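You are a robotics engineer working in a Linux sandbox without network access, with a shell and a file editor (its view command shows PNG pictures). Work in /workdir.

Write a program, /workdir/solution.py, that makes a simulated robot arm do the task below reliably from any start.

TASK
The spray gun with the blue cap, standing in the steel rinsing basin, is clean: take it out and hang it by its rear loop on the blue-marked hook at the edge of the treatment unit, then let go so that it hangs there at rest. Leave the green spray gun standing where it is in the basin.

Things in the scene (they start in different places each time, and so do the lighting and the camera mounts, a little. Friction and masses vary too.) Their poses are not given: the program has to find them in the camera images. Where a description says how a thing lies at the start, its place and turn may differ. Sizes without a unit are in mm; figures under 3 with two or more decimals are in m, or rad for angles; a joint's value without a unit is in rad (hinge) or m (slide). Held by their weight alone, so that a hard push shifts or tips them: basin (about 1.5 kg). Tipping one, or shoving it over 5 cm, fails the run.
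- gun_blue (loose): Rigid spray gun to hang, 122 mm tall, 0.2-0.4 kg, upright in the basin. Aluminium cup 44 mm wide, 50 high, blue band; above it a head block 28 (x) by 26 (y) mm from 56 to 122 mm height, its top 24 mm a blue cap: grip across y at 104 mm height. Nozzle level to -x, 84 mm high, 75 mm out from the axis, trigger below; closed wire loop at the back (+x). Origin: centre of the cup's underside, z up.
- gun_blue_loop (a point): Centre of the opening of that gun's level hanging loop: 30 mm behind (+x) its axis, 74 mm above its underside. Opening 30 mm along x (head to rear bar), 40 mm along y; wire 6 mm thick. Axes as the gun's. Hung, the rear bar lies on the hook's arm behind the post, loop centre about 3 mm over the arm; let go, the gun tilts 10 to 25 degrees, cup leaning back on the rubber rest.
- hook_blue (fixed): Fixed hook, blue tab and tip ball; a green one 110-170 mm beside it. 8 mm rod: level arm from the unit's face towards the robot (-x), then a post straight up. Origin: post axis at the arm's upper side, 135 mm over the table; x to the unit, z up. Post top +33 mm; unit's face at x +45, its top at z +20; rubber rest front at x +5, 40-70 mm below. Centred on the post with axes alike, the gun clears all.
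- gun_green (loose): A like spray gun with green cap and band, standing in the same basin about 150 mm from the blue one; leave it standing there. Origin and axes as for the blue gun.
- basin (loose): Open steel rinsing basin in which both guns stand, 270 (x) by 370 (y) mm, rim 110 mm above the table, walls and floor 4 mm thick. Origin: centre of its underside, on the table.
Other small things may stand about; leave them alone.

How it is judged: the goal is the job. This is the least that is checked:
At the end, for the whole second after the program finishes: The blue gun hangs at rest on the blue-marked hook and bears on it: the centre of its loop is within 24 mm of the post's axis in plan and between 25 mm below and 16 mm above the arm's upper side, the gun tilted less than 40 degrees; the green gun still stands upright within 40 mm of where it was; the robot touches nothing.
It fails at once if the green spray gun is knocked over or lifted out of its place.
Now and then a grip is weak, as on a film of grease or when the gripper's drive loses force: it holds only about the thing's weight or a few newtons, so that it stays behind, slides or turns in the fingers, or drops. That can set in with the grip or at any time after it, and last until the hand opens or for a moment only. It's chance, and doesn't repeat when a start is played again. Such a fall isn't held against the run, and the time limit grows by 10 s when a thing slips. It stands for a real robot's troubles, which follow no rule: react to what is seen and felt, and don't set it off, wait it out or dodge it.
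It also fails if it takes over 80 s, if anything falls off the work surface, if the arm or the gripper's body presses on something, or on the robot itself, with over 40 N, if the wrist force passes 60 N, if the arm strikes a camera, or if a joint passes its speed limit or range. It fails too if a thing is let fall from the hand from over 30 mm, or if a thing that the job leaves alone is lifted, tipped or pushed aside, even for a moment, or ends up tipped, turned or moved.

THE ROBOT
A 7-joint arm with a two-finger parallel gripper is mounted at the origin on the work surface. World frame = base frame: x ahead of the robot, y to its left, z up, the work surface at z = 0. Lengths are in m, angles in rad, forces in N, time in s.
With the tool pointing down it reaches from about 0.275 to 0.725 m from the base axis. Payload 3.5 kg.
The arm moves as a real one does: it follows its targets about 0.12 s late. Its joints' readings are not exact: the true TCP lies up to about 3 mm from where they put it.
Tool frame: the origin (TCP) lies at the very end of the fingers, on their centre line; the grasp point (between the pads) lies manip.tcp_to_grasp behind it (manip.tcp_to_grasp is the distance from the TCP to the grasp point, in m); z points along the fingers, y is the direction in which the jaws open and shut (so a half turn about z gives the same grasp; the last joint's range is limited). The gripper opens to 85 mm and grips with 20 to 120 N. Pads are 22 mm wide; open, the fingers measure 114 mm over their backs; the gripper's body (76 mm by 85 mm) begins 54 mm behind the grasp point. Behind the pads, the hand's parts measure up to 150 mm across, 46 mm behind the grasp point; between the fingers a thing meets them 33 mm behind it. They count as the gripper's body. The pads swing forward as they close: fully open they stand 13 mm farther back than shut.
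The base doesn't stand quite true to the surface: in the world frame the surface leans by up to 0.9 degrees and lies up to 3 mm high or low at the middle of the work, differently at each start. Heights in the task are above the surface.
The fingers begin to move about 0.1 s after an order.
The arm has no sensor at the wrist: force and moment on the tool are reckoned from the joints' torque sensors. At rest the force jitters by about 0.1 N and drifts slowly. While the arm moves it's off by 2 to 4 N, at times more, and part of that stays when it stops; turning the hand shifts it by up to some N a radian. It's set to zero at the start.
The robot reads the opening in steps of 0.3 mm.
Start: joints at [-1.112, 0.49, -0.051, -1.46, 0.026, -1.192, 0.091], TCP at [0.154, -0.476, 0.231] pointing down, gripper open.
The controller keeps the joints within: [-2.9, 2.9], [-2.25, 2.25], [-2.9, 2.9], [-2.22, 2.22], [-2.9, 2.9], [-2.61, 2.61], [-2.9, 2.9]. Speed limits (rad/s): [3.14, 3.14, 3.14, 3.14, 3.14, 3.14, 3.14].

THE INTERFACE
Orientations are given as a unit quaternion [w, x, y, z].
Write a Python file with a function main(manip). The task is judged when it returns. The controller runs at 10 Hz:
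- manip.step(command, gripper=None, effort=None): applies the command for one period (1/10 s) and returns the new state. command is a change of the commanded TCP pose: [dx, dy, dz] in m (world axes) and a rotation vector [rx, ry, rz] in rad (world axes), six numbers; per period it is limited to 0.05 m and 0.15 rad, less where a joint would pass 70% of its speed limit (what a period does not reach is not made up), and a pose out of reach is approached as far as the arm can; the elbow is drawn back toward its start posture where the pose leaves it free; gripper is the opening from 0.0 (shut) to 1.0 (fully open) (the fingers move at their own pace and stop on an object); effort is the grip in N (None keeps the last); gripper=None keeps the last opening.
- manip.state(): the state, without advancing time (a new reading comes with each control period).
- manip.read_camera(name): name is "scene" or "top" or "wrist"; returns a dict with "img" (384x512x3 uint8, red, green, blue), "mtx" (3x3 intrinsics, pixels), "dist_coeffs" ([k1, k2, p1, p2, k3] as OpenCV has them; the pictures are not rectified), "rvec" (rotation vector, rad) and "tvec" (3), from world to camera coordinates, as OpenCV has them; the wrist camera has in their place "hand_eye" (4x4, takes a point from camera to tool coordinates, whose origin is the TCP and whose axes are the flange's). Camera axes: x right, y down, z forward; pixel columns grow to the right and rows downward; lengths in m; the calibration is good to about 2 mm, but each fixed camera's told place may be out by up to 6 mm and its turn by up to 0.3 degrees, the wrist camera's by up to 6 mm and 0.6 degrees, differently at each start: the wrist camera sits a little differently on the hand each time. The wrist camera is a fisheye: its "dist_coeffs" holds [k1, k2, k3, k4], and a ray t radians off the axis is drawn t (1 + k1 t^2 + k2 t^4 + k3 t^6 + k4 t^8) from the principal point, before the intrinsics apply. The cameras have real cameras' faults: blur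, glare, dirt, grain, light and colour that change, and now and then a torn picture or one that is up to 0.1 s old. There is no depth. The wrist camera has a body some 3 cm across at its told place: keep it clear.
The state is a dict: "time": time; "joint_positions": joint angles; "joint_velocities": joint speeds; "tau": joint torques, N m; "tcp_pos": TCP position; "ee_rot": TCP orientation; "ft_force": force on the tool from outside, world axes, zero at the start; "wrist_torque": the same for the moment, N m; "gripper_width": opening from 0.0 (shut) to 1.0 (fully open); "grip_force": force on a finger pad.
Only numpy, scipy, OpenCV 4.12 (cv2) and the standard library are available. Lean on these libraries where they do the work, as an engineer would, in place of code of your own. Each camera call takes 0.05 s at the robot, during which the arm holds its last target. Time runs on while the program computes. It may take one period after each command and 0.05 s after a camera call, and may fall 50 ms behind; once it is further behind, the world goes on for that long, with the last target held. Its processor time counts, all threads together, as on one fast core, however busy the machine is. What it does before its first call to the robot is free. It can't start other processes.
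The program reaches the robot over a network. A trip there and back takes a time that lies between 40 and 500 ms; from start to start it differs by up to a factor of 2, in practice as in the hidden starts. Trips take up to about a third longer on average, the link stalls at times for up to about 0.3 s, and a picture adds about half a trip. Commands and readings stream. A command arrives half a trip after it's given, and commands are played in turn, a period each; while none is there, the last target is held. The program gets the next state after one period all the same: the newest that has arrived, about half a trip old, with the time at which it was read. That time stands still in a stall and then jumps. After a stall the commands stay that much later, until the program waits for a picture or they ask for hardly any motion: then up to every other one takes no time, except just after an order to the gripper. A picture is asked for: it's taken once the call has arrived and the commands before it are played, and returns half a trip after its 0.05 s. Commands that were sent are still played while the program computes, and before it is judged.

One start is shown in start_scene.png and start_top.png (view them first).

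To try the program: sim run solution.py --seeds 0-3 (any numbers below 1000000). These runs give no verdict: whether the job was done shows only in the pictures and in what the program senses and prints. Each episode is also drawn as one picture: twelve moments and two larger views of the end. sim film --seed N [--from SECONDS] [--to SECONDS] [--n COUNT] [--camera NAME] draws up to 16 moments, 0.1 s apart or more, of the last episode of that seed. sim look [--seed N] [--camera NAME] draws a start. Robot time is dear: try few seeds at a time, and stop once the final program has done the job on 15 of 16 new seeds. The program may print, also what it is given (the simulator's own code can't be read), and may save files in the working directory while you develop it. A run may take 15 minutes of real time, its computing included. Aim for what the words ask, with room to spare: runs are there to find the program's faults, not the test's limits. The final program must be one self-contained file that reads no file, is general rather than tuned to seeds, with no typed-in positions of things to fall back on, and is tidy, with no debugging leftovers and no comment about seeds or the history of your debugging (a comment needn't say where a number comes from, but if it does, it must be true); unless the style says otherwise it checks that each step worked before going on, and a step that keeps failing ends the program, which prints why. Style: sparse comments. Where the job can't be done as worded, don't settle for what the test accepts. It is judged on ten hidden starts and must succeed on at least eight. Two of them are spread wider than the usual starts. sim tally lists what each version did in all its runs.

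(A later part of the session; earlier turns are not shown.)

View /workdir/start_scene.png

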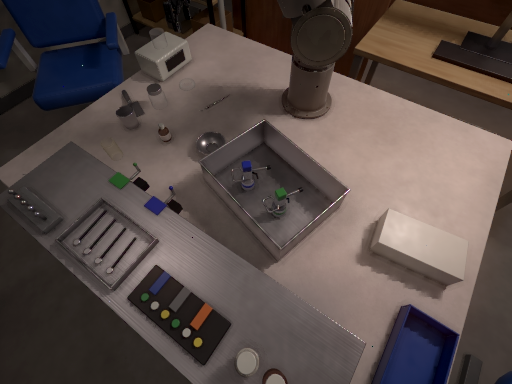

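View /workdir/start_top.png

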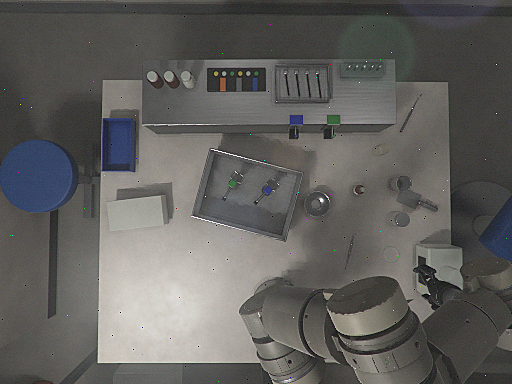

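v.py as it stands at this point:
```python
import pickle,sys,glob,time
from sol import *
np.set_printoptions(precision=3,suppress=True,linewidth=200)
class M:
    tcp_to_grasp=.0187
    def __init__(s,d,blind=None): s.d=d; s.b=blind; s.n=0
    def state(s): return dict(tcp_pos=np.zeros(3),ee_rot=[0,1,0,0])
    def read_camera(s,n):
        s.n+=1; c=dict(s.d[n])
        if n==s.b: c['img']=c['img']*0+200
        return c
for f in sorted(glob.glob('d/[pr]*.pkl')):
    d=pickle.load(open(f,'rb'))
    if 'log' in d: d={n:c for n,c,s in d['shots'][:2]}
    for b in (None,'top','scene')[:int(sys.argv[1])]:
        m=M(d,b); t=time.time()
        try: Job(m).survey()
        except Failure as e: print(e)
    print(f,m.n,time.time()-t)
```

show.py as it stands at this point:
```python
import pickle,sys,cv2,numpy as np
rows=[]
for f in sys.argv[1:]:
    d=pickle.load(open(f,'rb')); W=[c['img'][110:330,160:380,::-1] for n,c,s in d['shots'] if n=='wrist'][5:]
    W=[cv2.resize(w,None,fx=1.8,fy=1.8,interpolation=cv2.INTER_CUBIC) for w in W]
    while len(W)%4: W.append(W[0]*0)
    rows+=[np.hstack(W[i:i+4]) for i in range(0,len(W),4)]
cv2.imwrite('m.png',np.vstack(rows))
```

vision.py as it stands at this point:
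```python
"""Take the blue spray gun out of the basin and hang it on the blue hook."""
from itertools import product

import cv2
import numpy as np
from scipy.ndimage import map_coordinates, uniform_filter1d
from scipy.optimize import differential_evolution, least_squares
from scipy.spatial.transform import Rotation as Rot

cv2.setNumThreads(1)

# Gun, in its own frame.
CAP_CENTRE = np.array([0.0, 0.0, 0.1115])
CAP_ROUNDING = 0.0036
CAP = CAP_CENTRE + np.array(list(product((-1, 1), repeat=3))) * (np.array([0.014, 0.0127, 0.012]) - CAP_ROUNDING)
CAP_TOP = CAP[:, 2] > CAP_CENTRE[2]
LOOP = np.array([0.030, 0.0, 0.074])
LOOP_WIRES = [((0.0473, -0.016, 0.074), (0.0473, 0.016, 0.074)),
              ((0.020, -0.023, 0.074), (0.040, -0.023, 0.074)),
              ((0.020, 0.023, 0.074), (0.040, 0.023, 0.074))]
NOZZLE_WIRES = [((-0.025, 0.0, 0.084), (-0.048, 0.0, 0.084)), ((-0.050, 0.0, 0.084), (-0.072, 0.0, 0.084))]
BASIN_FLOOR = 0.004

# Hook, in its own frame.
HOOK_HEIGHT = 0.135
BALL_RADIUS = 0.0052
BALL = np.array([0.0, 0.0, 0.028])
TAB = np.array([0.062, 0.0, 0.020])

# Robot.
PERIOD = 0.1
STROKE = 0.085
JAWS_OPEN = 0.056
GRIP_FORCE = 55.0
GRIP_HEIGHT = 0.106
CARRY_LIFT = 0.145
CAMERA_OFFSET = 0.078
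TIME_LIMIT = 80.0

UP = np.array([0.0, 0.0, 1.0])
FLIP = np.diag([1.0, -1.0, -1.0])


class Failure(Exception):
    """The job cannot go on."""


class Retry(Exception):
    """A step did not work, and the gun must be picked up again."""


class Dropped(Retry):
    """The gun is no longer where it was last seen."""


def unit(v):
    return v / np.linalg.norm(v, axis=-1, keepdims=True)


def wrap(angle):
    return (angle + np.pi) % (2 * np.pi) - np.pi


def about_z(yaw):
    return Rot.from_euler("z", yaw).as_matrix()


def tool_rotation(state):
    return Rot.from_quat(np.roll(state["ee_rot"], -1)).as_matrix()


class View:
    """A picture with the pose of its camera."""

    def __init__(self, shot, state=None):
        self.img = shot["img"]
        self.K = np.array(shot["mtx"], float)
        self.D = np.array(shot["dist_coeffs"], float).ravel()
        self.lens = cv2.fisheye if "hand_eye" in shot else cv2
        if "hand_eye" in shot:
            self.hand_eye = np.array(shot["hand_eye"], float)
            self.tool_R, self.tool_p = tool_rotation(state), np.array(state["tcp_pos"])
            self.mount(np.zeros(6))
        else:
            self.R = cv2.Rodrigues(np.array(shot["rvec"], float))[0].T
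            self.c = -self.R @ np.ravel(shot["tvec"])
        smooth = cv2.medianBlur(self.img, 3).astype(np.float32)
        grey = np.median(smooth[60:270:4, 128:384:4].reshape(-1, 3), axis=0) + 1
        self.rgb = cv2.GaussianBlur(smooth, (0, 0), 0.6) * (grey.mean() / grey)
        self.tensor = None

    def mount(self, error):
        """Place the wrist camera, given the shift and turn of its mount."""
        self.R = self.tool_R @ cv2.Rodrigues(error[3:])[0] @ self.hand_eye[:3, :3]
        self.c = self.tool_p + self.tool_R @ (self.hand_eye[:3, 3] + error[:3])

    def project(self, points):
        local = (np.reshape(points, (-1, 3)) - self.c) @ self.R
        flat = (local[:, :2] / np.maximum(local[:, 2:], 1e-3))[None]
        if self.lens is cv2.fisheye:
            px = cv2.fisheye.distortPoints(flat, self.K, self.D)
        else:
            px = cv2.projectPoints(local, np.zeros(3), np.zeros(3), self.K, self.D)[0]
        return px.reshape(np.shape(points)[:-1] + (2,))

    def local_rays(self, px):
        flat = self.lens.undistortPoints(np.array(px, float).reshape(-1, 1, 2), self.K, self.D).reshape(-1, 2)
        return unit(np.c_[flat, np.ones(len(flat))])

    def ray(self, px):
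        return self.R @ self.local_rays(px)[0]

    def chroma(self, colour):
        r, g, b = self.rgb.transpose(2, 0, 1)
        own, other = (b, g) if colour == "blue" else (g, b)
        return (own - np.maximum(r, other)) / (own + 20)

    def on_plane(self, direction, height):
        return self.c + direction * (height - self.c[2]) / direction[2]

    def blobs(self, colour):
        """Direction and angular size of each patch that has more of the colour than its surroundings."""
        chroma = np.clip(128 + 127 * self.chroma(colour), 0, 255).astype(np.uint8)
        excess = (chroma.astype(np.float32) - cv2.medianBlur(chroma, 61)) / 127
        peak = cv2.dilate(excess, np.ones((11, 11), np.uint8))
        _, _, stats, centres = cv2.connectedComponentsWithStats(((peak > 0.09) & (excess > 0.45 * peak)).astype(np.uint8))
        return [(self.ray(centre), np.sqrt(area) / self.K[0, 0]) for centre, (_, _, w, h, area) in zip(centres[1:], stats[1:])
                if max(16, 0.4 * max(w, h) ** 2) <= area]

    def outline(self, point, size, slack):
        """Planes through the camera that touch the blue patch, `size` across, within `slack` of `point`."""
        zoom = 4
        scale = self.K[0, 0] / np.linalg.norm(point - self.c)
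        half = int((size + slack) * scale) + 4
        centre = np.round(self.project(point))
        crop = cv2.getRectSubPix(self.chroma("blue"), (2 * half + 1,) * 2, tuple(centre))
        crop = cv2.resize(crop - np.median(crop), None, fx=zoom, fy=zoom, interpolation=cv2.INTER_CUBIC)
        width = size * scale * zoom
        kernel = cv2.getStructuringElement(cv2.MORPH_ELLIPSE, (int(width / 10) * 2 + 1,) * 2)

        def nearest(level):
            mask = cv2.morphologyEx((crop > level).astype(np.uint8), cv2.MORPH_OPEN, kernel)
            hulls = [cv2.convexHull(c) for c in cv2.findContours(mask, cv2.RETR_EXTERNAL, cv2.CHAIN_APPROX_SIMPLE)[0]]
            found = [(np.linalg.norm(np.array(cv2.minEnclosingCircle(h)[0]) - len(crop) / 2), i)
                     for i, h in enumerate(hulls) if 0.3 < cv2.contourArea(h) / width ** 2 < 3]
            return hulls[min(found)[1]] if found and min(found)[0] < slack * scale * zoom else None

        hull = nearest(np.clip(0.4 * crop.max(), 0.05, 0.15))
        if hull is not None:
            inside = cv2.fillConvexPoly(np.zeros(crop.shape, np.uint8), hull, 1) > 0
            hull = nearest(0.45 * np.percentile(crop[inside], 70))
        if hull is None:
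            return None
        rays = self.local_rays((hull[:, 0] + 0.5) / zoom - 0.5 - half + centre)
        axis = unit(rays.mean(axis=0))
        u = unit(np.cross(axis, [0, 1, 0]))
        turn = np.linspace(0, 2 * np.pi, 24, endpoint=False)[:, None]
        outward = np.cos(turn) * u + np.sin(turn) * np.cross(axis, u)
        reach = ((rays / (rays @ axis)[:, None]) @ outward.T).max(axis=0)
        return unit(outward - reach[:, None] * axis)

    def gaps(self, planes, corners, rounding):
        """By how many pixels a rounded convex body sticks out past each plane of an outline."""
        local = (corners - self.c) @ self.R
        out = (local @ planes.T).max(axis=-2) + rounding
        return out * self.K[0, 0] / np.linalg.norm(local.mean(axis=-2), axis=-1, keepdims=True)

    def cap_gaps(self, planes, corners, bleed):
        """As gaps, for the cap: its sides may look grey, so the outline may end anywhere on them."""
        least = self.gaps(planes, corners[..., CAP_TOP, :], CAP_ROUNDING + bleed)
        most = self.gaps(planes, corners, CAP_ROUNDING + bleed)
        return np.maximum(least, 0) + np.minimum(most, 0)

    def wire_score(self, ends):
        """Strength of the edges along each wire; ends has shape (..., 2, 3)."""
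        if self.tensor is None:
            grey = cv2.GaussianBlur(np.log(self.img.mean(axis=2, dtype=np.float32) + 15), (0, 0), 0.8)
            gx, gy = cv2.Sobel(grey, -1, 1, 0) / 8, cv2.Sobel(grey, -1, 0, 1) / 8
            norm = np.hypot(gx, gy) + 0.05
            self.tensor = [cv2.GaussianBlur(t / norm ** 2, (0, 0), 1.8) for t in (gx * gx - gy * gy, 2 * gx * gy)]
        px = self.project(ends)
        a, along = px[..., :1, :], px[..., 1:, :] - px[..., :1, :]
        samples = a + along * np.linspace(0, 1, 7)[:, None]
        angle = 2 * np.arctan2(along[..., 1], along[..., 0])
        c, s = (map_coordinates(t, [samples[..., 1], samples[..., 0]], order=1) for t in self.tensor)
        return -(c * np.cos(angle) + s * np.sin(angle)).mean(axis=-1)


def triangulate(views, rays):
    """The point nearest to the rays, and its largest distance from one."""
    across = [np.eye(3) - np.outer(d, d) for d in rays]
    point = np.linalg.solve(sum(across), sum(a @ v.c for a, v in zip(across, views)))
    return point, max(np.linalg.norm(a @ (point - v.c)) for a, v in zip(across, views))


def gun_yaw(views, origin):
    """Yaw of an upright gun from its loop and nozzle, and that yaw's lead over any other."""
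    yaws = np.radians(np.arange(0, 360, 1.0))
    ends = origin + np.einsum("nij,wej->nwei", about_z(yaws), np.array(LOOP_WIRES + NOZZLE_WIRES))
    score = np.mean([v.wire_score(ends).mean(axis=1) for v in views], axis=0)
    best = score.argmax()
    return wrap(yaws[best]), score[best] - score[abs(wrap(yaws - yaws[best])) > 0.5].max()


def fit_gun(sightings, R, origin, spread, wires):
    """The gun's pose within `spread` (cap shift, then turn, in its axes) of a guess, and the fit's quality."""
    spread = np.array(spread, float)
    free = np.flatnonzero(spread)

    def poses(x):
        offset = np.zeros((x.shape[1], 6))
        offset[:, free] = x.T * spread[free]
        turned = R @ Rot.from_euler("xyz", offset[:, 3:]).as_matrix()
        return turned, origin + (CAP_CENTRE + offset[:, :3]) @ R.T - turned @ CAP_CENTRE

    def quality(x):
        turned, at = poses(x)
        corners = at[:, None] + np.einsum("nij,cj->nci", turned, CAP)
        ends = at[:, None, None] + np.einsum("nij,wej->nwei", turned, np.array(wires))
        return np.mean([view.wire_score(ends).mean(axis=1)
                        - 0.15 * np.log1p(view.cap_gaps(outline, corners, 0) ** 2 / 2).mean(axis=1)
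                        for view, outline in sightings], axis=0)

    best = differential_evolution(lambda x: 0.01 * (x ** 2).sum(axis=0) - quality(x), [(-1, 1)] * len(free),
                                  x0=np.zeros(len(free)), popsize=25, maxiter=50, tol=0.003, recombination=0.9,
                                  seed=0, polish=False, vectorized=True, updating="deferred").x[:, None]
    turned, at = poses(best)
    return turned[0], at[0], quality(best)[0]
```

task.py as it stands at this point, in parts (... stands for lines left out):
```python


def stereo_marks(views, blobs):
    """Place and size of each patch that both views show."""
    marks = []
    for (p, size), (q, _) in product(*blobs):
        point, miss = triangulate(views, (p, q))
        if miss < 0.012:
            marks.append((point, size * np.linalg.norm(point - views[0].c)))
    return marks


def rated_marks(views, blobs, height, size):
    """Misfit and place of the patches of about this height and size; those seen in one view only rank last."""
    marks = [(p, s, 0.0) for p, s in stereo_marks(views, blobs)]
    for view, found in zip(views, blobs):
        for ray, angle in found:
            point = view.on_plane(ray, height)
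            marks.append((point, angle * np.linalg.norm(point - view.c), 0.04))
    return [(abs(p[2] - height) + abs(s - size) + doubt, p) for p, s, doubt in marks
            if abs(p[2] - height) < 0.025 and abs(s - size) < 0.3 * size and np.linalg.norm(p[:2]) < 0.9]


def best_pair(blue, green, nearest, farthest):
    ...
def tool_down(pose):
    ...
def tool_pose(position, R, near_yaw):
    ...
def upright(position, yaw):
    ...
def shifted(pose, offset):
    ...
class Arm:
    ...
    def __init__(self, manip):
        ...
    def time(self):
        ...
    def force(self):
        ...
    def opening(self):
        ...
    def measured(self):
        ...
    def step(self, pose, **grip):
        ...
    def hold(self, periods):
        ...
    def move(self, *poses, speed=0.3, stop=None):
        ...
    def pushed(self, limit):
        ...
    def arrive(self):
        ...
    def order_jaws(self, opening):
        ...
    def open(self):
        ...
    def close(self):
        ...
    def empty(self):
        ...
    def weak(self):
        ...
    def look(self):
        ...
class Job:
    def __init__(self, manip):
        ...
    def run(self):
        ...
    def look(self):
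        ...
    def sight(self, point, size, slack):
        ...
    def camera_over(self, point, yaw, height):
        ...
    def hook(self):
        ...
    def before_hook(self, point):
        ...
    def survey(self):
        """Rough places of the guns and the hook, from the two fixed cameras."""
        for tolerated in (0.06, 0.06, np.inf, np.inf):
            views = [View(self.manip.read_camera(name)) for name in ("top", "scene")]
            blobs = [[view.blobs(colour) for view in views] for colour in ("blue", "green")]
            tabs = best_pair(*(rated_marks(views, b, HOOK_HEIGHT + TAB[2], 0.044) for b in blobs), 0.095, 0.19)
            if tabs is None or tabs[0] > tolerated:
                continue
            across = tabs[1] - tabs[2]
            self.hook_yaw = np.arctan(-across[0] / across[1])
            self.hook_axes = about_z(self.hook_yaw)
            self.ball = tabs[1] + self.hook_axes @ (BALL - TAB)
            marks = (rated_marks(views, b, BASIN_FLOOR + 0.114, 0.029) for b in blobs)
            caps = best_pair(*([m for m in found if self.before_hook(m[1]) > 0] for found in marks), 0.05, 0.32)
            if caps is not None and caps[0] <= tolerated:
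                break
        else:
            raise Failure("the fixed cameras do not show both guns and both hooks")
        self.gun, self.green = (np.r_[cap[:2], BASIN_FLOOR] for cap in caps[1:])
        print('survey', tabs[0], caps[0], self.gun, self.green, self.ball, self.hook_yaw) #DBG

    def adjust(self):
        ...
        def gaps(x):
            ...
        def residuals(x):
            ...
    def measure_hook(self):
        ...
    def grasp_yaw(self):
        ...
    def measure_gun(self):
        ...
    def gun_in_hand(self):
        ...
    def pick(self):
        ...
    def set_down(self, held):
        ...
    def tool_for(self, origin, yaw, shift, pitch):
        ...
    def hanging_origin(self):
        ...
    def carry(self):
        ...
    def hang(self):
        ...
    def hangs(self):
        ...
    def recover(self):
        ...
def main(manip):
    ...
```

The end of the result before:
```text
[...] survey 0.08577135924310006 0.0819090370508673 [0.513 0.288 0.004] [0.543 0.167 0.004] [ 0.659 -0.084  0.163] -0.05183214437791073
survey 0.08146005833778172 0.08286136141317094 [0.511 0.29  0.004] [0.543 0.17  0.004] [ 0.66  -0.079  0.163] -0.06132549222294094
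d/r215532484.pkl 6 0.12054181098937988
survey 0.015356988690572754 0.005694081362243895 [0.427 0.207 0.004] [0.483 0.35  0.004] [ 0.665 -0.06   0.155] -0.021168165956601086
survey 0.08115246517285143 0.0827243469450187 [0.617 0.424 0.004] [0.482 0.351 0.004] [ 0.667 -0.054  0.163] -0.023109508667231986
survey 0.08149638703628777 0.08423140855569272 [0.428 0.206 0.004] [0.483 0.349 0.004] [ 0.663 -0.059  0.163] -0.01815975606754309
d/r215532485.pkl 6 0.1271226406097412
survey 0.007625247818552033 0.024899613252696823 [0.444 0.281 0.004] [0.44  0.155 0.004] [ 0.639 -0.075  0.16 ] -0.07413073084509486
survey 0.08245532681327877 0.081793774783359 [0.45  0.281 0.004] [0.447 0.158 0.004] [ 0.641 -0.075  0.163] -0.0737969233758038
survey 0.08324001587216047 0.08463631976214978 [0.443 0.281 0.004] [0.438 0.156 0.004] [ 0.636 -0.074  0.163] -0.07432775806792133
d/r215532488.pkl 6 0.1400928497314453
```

```bash
cd /workdir; python3 - <<'E'
s=open('vision.py').read()
s=s.replace("def blobs(self, colour):","def blobs(self, colour, faintest):").replace("(peak > 0.09)","(peak > faintest)")
open('vision.py','w').write(s)
s=open('task.py').read()
s=s.replace('''def stereo_marks(views, blobs):''','''def stereo_marks(views, colour):''').replace("in product(*blobs):","in product(*(view.blobs(colour, 0.09) for view in views)):")
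s=s.replace("def rated_marks(views, blobs, height, size)","def rated_marks(views, colour, height, size)").replace("stereo_marks(views, blobs)]","stereo_marks(views, colour)]")
s=s.replace('''    for view, found in zip(views, blobs):
        for ray, angle in found:''','''    for view in views:
        for ray, angle in view.blobs(colour, 0.22):''')
s=s.replace("and np.linalg.norm(p[:2]) < 0.9]","and p[0] > 0.2 and np.linalg.norm(p[:2]) < 0.86]")
s=s.replace('''            blobs = [[view.blobs(colour) for view in views] for colour in ("blue", "green")]
''','')
s=s.replace("rated_marks(views, b, HOOK_HEIGHT + TAB[2], 0.044) for b in blobs","rated_marks(views, c, HOOK_HEIGHT + TAB[2], 0.044) for c in COLOURS")
s=s.replace("rated_marks(views, b, BASIN_FLOOR + 0.114, 0.029) for b in blobs","rated_marks(views, c, BASIN_FLOOR + 0.114, 0.029) for c in COLOURS")
open('task.py','w').write(s)
s=open('vision.py').read()
s=s.replace("UP = np.array(",'COLOURS = ("blue", "green")\nUP = np.array(')
open('vision.py','w').write(s)
E
cat vision.py task.py > sol.py; python3 v.py 3 | cut -c1-150 | awk '{$2="";$3="";print}'; cat vision.py task.py rec.py > run.py; sim run run.py --seeds 11,14-20 | grep -v adj
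```

```text
survey   [0.478 0.349 0.004] [0.538 0.205 0.004] [ 0.641 -0.24 0.16 ] -0.0675362663672856
survey   [0.471 0.35 0.004] [0.536 0.206 0.004] [ 0.638 -0.232 0.163] -0.06440409511474673
survey   [0.479 0.349 0.004] [0.54 0.203 0.004] [ 0.644 -0.242 0.163] -0.07189810896336188
d/p1799214717044.pkl  
survey   [0.501 0.266 0.004] [0.468 0.146 0.004] [ 0.638 -0.197 0.164] -0.0517334056448053
survey   [0.499 0.266 0.004] [0.467 0.146 0.004] [ 0.64 -0.2 0.163] -0.048996506425966944
survey   [0.501 0.266 0.004] [0.469 0.146 0.004] [ 0.637 -0.196 0.163] -0.05494995263945123
d/p1799214785178.pkl  
survey   [0.42 0.294 0.004] [0.444 0.181 0.004] [ 0.665 -0.104 0.158] -0.0132647915883819
survey   [0.429 0.294 0.004] [0.448 0.182 0.004] [ 0.667 -0.102 0.163] -0.013640218971508387
survey   [0.421 0.292 0.004] [0.444 0.18 0.004] [ 0.662 -0.102 0.163] -0.012918255810883562
d/p1799214785185.pkl  
survey   [0.488 0.283 0.004] [0.535 0.376 0.004] [ 0.649 -0.275 0.157] 0.015146765990206514
survey   [0.491 0.284 0.004] [0.536 0.378 0.004] [ 0.649 -0.268 0.163] 0.01653464581704386
survey   [0.488 0.28 0.004] [0.535 0.373 0.004] [ 0.649 -0.274 0.163] 0.013862299186521205
d/p1799214786050.pkl  
survey   [0.465 0.235 0.004] [0.475 0.106 0.004] [ 0.665 -0.088 0.157] -0.04055173519721976
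survey   [0.467 0.234 0.004] [0.477 0.105 0.004] [ 0.668 -0.086 0.163] -0.03853164424323748
survey   [0.465 0.237 0.004] [0.474 0.108 0.004] [ 0.661 -0.085 0.163] -0.04310814153737101
d/p1799214786606.pkl  
survey   [0.417 0.245 0.004] [0.464 0.073 0.004] [ 0.673 -0.079 0.157] 0.009265300040509409
survey   [0.425 0.246 0.004] [0.472 0.078 0.004] [ 0.675 -0.077 0.163] 0.00988376133172063
survey   [0.418 0.244 0.004] [0.464 0.074 0.004] [ 0.67 -0.077 0.163] 0.008022106465638196
d/p1799214792220.pkl  
survey   [0.57 0.305 0.004] [0.498 0.197 0.004] [ 0.652 -0.192 0.162] -0.043554454489576934
survey   [0.568 0.307 0.004] [0.496 0.199 0.004] [ 0.651 -0.19 0.163] -0.042651495831188366
survey   [0.571 0.304 0.004] [0.499 0.194 0.004] [ 0.653 -0.193 0.163] -0.045831525276904594
d/p1799214792417.pkl  
survey   [0.464 0.245 0.004] [0.494 0.331 0.004] [ 0.658 -0.085 0.169] 0.04800758545044645
survey   [0.456 0.245 0.004] [0.484 0.333 0.004] [ 0.654 -0.086 0.163] 0.04862843035000456
survey   [0.465 0.245 0.004] [0.495 0.332 0.004] [ 0.662 -0.088 0.163] 0.04843442794354421
d/p1799214793452.pkl  
survey   [0.477 0.349 0.004] [0.54 0.205 0.004] [ 0.641 -0.24 0.16 ] -0.06542868065139479
survey   [0.471 0.35 0.004] [0.536 0.206 0.004] [ 0.638 -0.233 0.163] -0.06327298410134105
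survey   [0.478 0.349 0.004] [0.541 0.203 0.004] [ 0.644 -0.242 0.163] -0.0684662803597065
d/r215173730.pkl  
survey   [0.488 0.283 0.004] [0.535 0.376 0.004] [ 0.649 -0.275 0.157] 0.01469277719064452
survey   [0.491 0.284 0.004] [0.536 0.378 0.004] [ 0.649 -0.268 0.163] 0.01653464581704386
survey   [0.488 0.28 0.004] [0.535 0.374 0.004] [ 0.649 -0.274 0.163] 0.01285814079212151
d/r215173763.pkl  
survey   [0.511 0.289 0.004] [0.543 0.169 0.004] [ 0.659 -0.079 0.168] -0.05634535514518107
the   do not show both guns and both hooks
survey   [0.511 0.29 0.004] [0.543 0.17 0.004] [ 0.66 -0.079 0.163] -0.06132549222294094
d/r215532484.pkl  
survey   [0.427 0.207 0.004] [0.483 0.35 0.004] [ 0.665 -0.06 0.155] -0.021168165956601086
survey   [0.426 0.209 0.004] [0.482 0.351 0.004] [ 0.667 -0.054 0.163] -0.023109508667231986
survey   [0.428 0.206 0.004] [0.483 0.349 0.004] [ 0.663 -0.059 0.163] -0.01815975606754309
d/r215532485.pkl  
survey   [0.444 0.281 0.004] [0.44 0.155 0.004] [ 0.639 -0.075 0.16 ] -0.07413073084509486
survey   [0.45 0.281 0.004] [0.447 0.158 0.004] [ 0.641 -0.075 0.163] -0.0737969233758038
the   do not show both guns and both hooks
d/r215532488.pkl  
seed 11: ran (31.67 s, 0.35 s of it while the program computed)
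  peaks (forces smoothed over 0.04 s; joint_speed as a share of its limit): {'wrist_N': 4.14, 'joint_speed': 0.44}
  printed:
    d/r5689064751.pkl
    survey 0.007625247818552033 0.024899613252696823 [0.444 0.281 0.004] [0.44  0.155 0.004] [ 0.639 -0.075  0.16 ] -0.07413073084509486
    yaw 11.7417 -0.9773843811168241 0.31573202460286764
    yaw 14.5083 -0.9599310885968819 0.284999352147466
    hand 19.05 [-1.1 -0.5 -2.1] 1.6 0.425 54 25.2 [ 0.665 -1.113 -3.085]
    hand 23.4 [1.1 1.4 1.3] 3.8 0.36 53 25.2 [ 1.54  -0.907 -1.63 ]
    hand 26.6083 [0.1 1.  0.1] 3.3 0.362 53 25.2 [ 1.812 -2.155  0.547]
    miss [-0.397  0.527 -0.416] [ 1.812 -2.155  0.547]
    hangs 30.1 [-10.1   0.6  -6.3] 22.76865794800638 0.3564466520685422
    The blue gun hangs on the blue hook.
seed 14: ran (32.23 s, 0.33 s of it while the program computed)
  peaks (forces smoothed over 0.04 s; joint_speed as a share of its limit): {'wrist_N': 5.6, 'joint_speed': 0.44}
  printed:
    d/r5689507165.pkl
    survey 0.004663083418887777 0.0164748524296866 [0.474 0.304 0.004] [0.409 0.369 0.004] [ 0.676 -0.101  0.164] 0.06118538839692634
    yaw 11.8167 -1.5707963267948966 0.26270518550054234
    yaw 15.025 -1.5707963267948966 0.2877907841003983
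    hand 19.6333 [-1.4 -0.3 -1. ] 3.8 0.415 54 25.2 [-0.202  0.565 -3.264]
    hand 24.075 [-1.7  0.2 -1.5] 3.9 0.422 54 25.2 [-0.459  0.307 -3.002]
    hand 27.4083 [-1.2  0.3 -1.1] 3.7 0.417 54 25.2 [ 0.761  0.415 -2.976]
    miss [ 0.     0.417 -0.589] [ 0.761  0.415 -2.976]
    hangs 30.6667 [-9.9  2.5 -5.5] 20.71987633628086 0.3119952298912123
    The blue gun hangs on the blue hook.
seed 15: ran (33.27 s, 0.51 s of it while the program computed)
  peaks (forces smoothed over 0.04 s; joint_speed as a share of its limit): {'wrist_N': 4.05, 'joint_speed': 0.52}
  printed:
    d/r5689661211.pkl
    survey 0.005604257608340171 0.006758938284039135 [0.519 0.229 0.004] [0.516 0.11  0.004] [ 0.663 -0.113  0.162] 0.05524745963651982
    yaw 11.825 -2.146754979953025 0.3191932682177093
    yaw 15.4583 -2.129301687433082 0.2964057715569353
    hand 20.2083 [-0.2  0.   1.4] 4.0 0.437 53 25.5 [-0.362  0.113 -2.124]
    hand 25.0333 [-0.8  1.2 -1.8] 0.9 0.336 53 25.5 [-3.897  0.089 -2.296]
    hand 28.3833 [-0.3  0.7  0.6] 1.8 0.434 53 25.5 [-2.211  0.925  0.214]
    miss [ 0.037  0.097 -0.199] [-2.211  0.925  0.214]
    hangs 31.6917 [-9.2  1.1 -4.5] 25.246624682875606 0.30755189280422335
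    The blue gun hangs on the blue hook.
seed 16: ran (31.64 s, 0.49 s of it while the program computed)
  peaks (forces smoothed over 0.04 s; joint_speed as a share of its limit): {'wrist_N': 5.25, 'joint_speed': 0.44}
  printed:
    d/r5689668302.pkl
    survey 0.030919231509344766 0.030285613515284714 [0.454 0.297 0.004] [0.44  0.387 0.004] [ 0.673 -0.266  0.15 ] 0.029113811937656043
    yaw 11.1833 -2.2340214425527414 0.282197487363892
    yaw 14.725 -2.2514747350726854 0.24949840023953773
    hand 18.9833 [-1.6  0.9 -2.7] 1.5 0.401 53 25.8 [-3.438  0.464 -4.097]
    hand 23.9083 [-0.2  1.9  0.9] 1.7 0.468 53 25.8 [ 3.653 -0.344 -3.258]
    hand 27.025 [-1.5  1.8 -0.6] 1.8 0.46 53 25.8 [3.408 1.392 4.474]
    miss [ 0.087  0.34  -0.51 ] [3.408 1.392 4.474]
    hangs 30.0917 [-10.2  -0.9  -3.5] 22.202977359081896 0.34056766448583714
    The blue gun hangs on the blue hook.
seed 17: ran (30.1 s, 0.38 s of it while the program computed)
  peaks (forces smoothed over 0.04 s; joint_speed as a share of its limit): {'wrist_N': 4.01, 'joint_speed': 0.44}
  printed:
    d/r5741888098.pkl
    survey 0.01298255590225933 0.017706914874828103 [0.521 0.349 0.004] [0.483 0.195 0.004] [ 0.671 -0.126  0.159] -0.023362457543948126
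    yaw 10.7833 -1.7627825445142724 0.2918279445970373
    yaw 13.8917 -1.7453292519943293 0.3225466649112445
    hand 17.9 [0.9 0.8 1.3] 1.0 0.457 40 25.5 [-0.934  2.167 -3.288]
    hand 22.5 [ 1.  -1.1  1.4] 0.7 0.467 40 25.5 [-1.842 -0.827 -1.365]
    hand 25.6167 [ 0.  -0.5  0.4] 1.7 0.448 40 25.5 [1.174 0.266 0.645]
    miss [-0.036  0.155 -0.337] [1.174 0.266 0.645]
    hangs 28.5833 [-7.7 -1.1 -0.8] 26.633051983571725 0.38004989384916665
    The blue gun hangs on the blue hook.
seed 18: ran (34.25 s, 0.38 s of it while the program computed)
  peaks (forces smoothed over 0.04 s; joint_speed as a share of its limit): {'wrist_N': 5.33, 'joint_speed': 0.44}
  printed:
    d/r5747365653.pkl
    survey 0.006814306506394988 0.008532799522830974 [0.449 0.336 0.004] [0.516 0.235 0.004] [ 0.65  -0.062  0.165] -0.0633765790552947
    yaw 12.4333 2.932153143350474 0.2420824393563369
    yaw 15.8333 2.9496064358704164 0.24808072406242349
    hand 20.3917 [-0.6 -0.6  0.3] 2.2 0.444 60 25.2 [ 3.62  -1.417 -2.358]
    hand 25.85 [1.2 1.5 2.1] 0.7 0.329 60 25.2 [ 0.042 -0.98  -1.612]
    hand 29.225 [ 0.1 -2.7 -0.1] -2.8 0.303 60 25.2 [ 0.854 -3.338 -2.036]
    miss [ 0.124  0.047 -0.132] [ 0.854 -3.338 -2.036]
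    hangs 32.675 [-11.4   0.4  -7.6] 15.98256386528606 0.3182926436814567
    The blue gun hangs on the blue hook.
seed 19: ran (32.12 s, 0.38 s of it while the program computed)
  peaks (forces smoothed over 0.04 s; joint_speed as a share of its limit): {'wrist_N': 6.36, 'joint_speed': 0.45}
  printed:
    d/r5752560803.pkl
    survey 0.02439727613259906 0.02422576714315837 [0.572 0.202 0.004] [0.499 0.32  0.004] [ 0.652 -0.03   0.175] -0.07006536941709876
    yaw 11.7167 1.7802358370342164 0.28645783359795574
    yaw 14.3417 1.7802358370342164 0.2970526511257702
    hand 19.4083 [-2.  -1.  -2.1] -0.0 0.399 54 25.2 [-1.298  1.048 -6.096]
    hand 23.7333 [-0.7  0.6 -1.2] 2.1 0.498 54 25.2 [-0.442  1.37  -5.074]
    hand 26.975 [-1.5  0.3 -1.9] 2.7 0.485 55 25.2 [-0.175  1.237 -3.522]
    miss [ 0.093 -0.077 -0.794] [-0.175  1.237 -3.522]
    hangs 30.5667 [-9.3  1.8 -5.5] 22.024708296608804 0.29436288520737175
    The blue gun hangs on the blue hook.
seed 20: ran (33.27 s, 0.48 s of it while the program computed)
  peaks (forces smoothed over 0.04 s; joint_speed as a share of its limit): {'wrist_N': 7.55, 'joint_speed': 0.44}
  printed:
    d/r5753328939.pkl
    survey 0.016739135065486736 0.01466527236633559 [0.484 0.301 0.004] [0.514 0.208 0.004] [ 0.635 -0.109  0.172] 0.012592278799666528
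    yaw 11.4 -2.4958208303518905 0.2739057550079161
    yaw 15.2417 -2.4958208303518905 0.263342633911049
    hand 19.4417 [1.  1.  0.5] 4.8 0.459 52 25.8 [ 4.777  0.759 -2.903]
    hand 25.3083 [-2.3  0.4 -1.6] 8.2 0.42 52 25.8 [-3.458 -1.505 -2.351]
    hand 28.5083 [-0.7  0.5 -0.5] 5.4 0.455 53 25.8 [-1.385 -0.182 -0.892]
    miss [ 0.736 -0.328 -2.777] [-1.385 -0.182 -0.892]
    hangs 31.6917 [-8.2  1.7 -1.4] 21.63820769228911 0.38354711239693917
    The blue gun hangs on the blue hook.
seed 11 drawn, picture: /workdir/pics/film_23_11.png
seed 14 drawn, picture: /workdir/pics/film_23_14.png
seed 15 drawn, picture: /workdir/pics/film_23_15.png
seed 16 drawn, picture: /workdir/pics/film_23_16.png
seed 17 drawn, picture: /workdir/pics/film_23_17.png
seed 18 drawn, picture: /workdir/pics/film_23_18.png
seed 19 drawn, picture: /workdir/pics/film_23_19.png
seed 20 drawn, picture: /workdir/pics/film_23_20.png
8 run
```

View /workdir/pics/film_23_16.png

```bash
cd /workdir; python3 show.py d/r5753328939.pkl d/r5747365653.pkl d/r5741888098.pkl; python3 -c "
import pickle,numpy as np,glob
for f in glob.glob('d/r57*.pkl')+glob.glob('d/r56*.pkl'):
  d=pickle.load(open(f,'rb'))
  g=np.array([s['grip_force'] for c,k,s in d['log'] if 0.28<s['gripper_width']<.32]); q=np.array([s['joint_positions'] for c,k,s in d['log']])
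  print(f,len(g),np.round(np.percentile(g,[0,3,50,100])),np.round(abs(q).max(0),2))
"; sim tally
```

View /workdir/m.png

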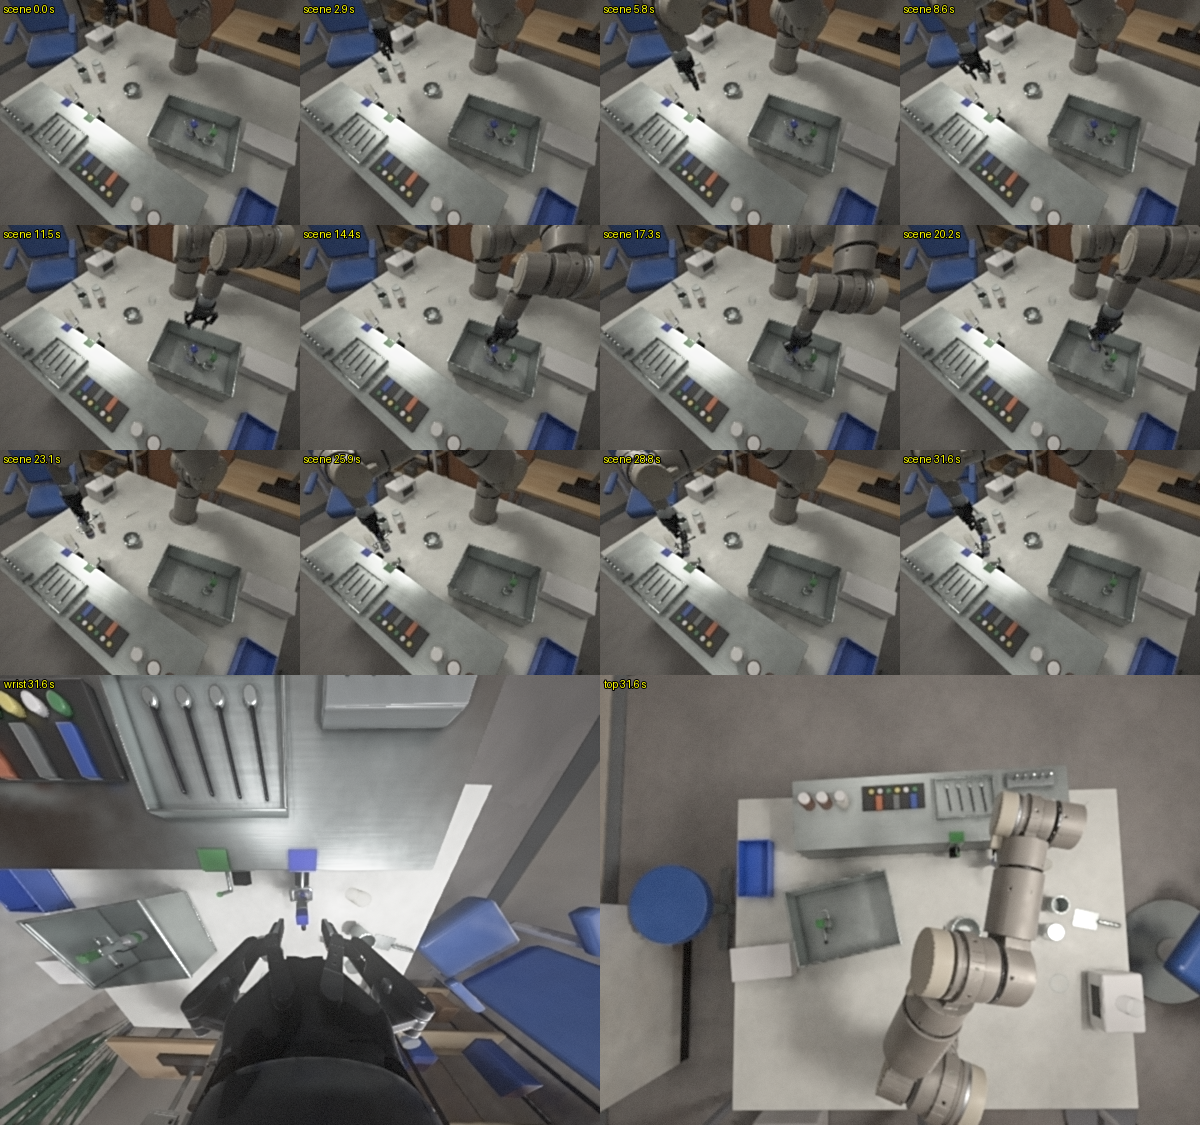

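```text
d/r5747365653.pkl 88 [53. 53. 60. 63.] [1.11 0.85 0.4  1.68 0.26 1.41 2.17]
d/r5752560803.pkl 80 [ 0. 54. 54. 55.] [1.11 0.82 0.34 1.65 0.23 1.39 1.3 ]
d/r5753328939.pkl 93 [52. 52. 52. 53.] [1.11 0.75 0.67 1.7  0.38 1.39 2.86]
d/r5741888098.pkl 83 [ 0. 40. 40. 55.] [1.11 0.92 0.39 1.57 0.25 1.44 2.46]
d/r5689668302.pkl 85 [ 9. 53. 53. 53.] [1.11 0.95 0.47 1.74 0.34 1.59 2.79]
d/r5689661211.pkl 83 [ 1. 53. 53. 54.] [1.11 0.84 0.36 1.67 0.24 1.42 2.64]
d/r5689507165.pkl 80 [ 0. 54. 54. 56.] [1.11 0.85 0.38 1.67 0.24 1.46 2.23]
d/r5689064751.pkl 81 [33. 53. 53. 54.] [1.11 0.77 0.31 1.78 0.18 1.35 1.61]
version 1, probe.py: 1 runs, on seeds 2; peak wrist force 0 N, highest fall 0 mm, largest shift of a thing to be left alone 0 mm
version 2, probe.py: 7 runs, on seeds 3-9; peak wrist force 0 N, highest fall 0 mm, largest shift of a thing to be left alone 0 mm
version 3, run.py: 1 runs, on seeds 2; peak wrist force 2 N, highest fall 0 mm, largest shift of a thing to be left alone 0 mm
version 4, run.py: 2 runs, on seeds 2-3; peak wrist force 12 N, highest fall 3 mm, largest shift of a thing to be left alone 0 mm
version 5, run.py: 4 runs, on seeds 10-13; peak wrist force 7 N, highest fall 3 mm, largest shift of a thing to be left alone 0 mm
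version 6, run.py: 8 runs, on seeds 11,14-20; peak wrist force 8 N, highest fall 4 mm, largest shift of a thing to be left alone 0 mm
The program as it stands hasn't run.
```

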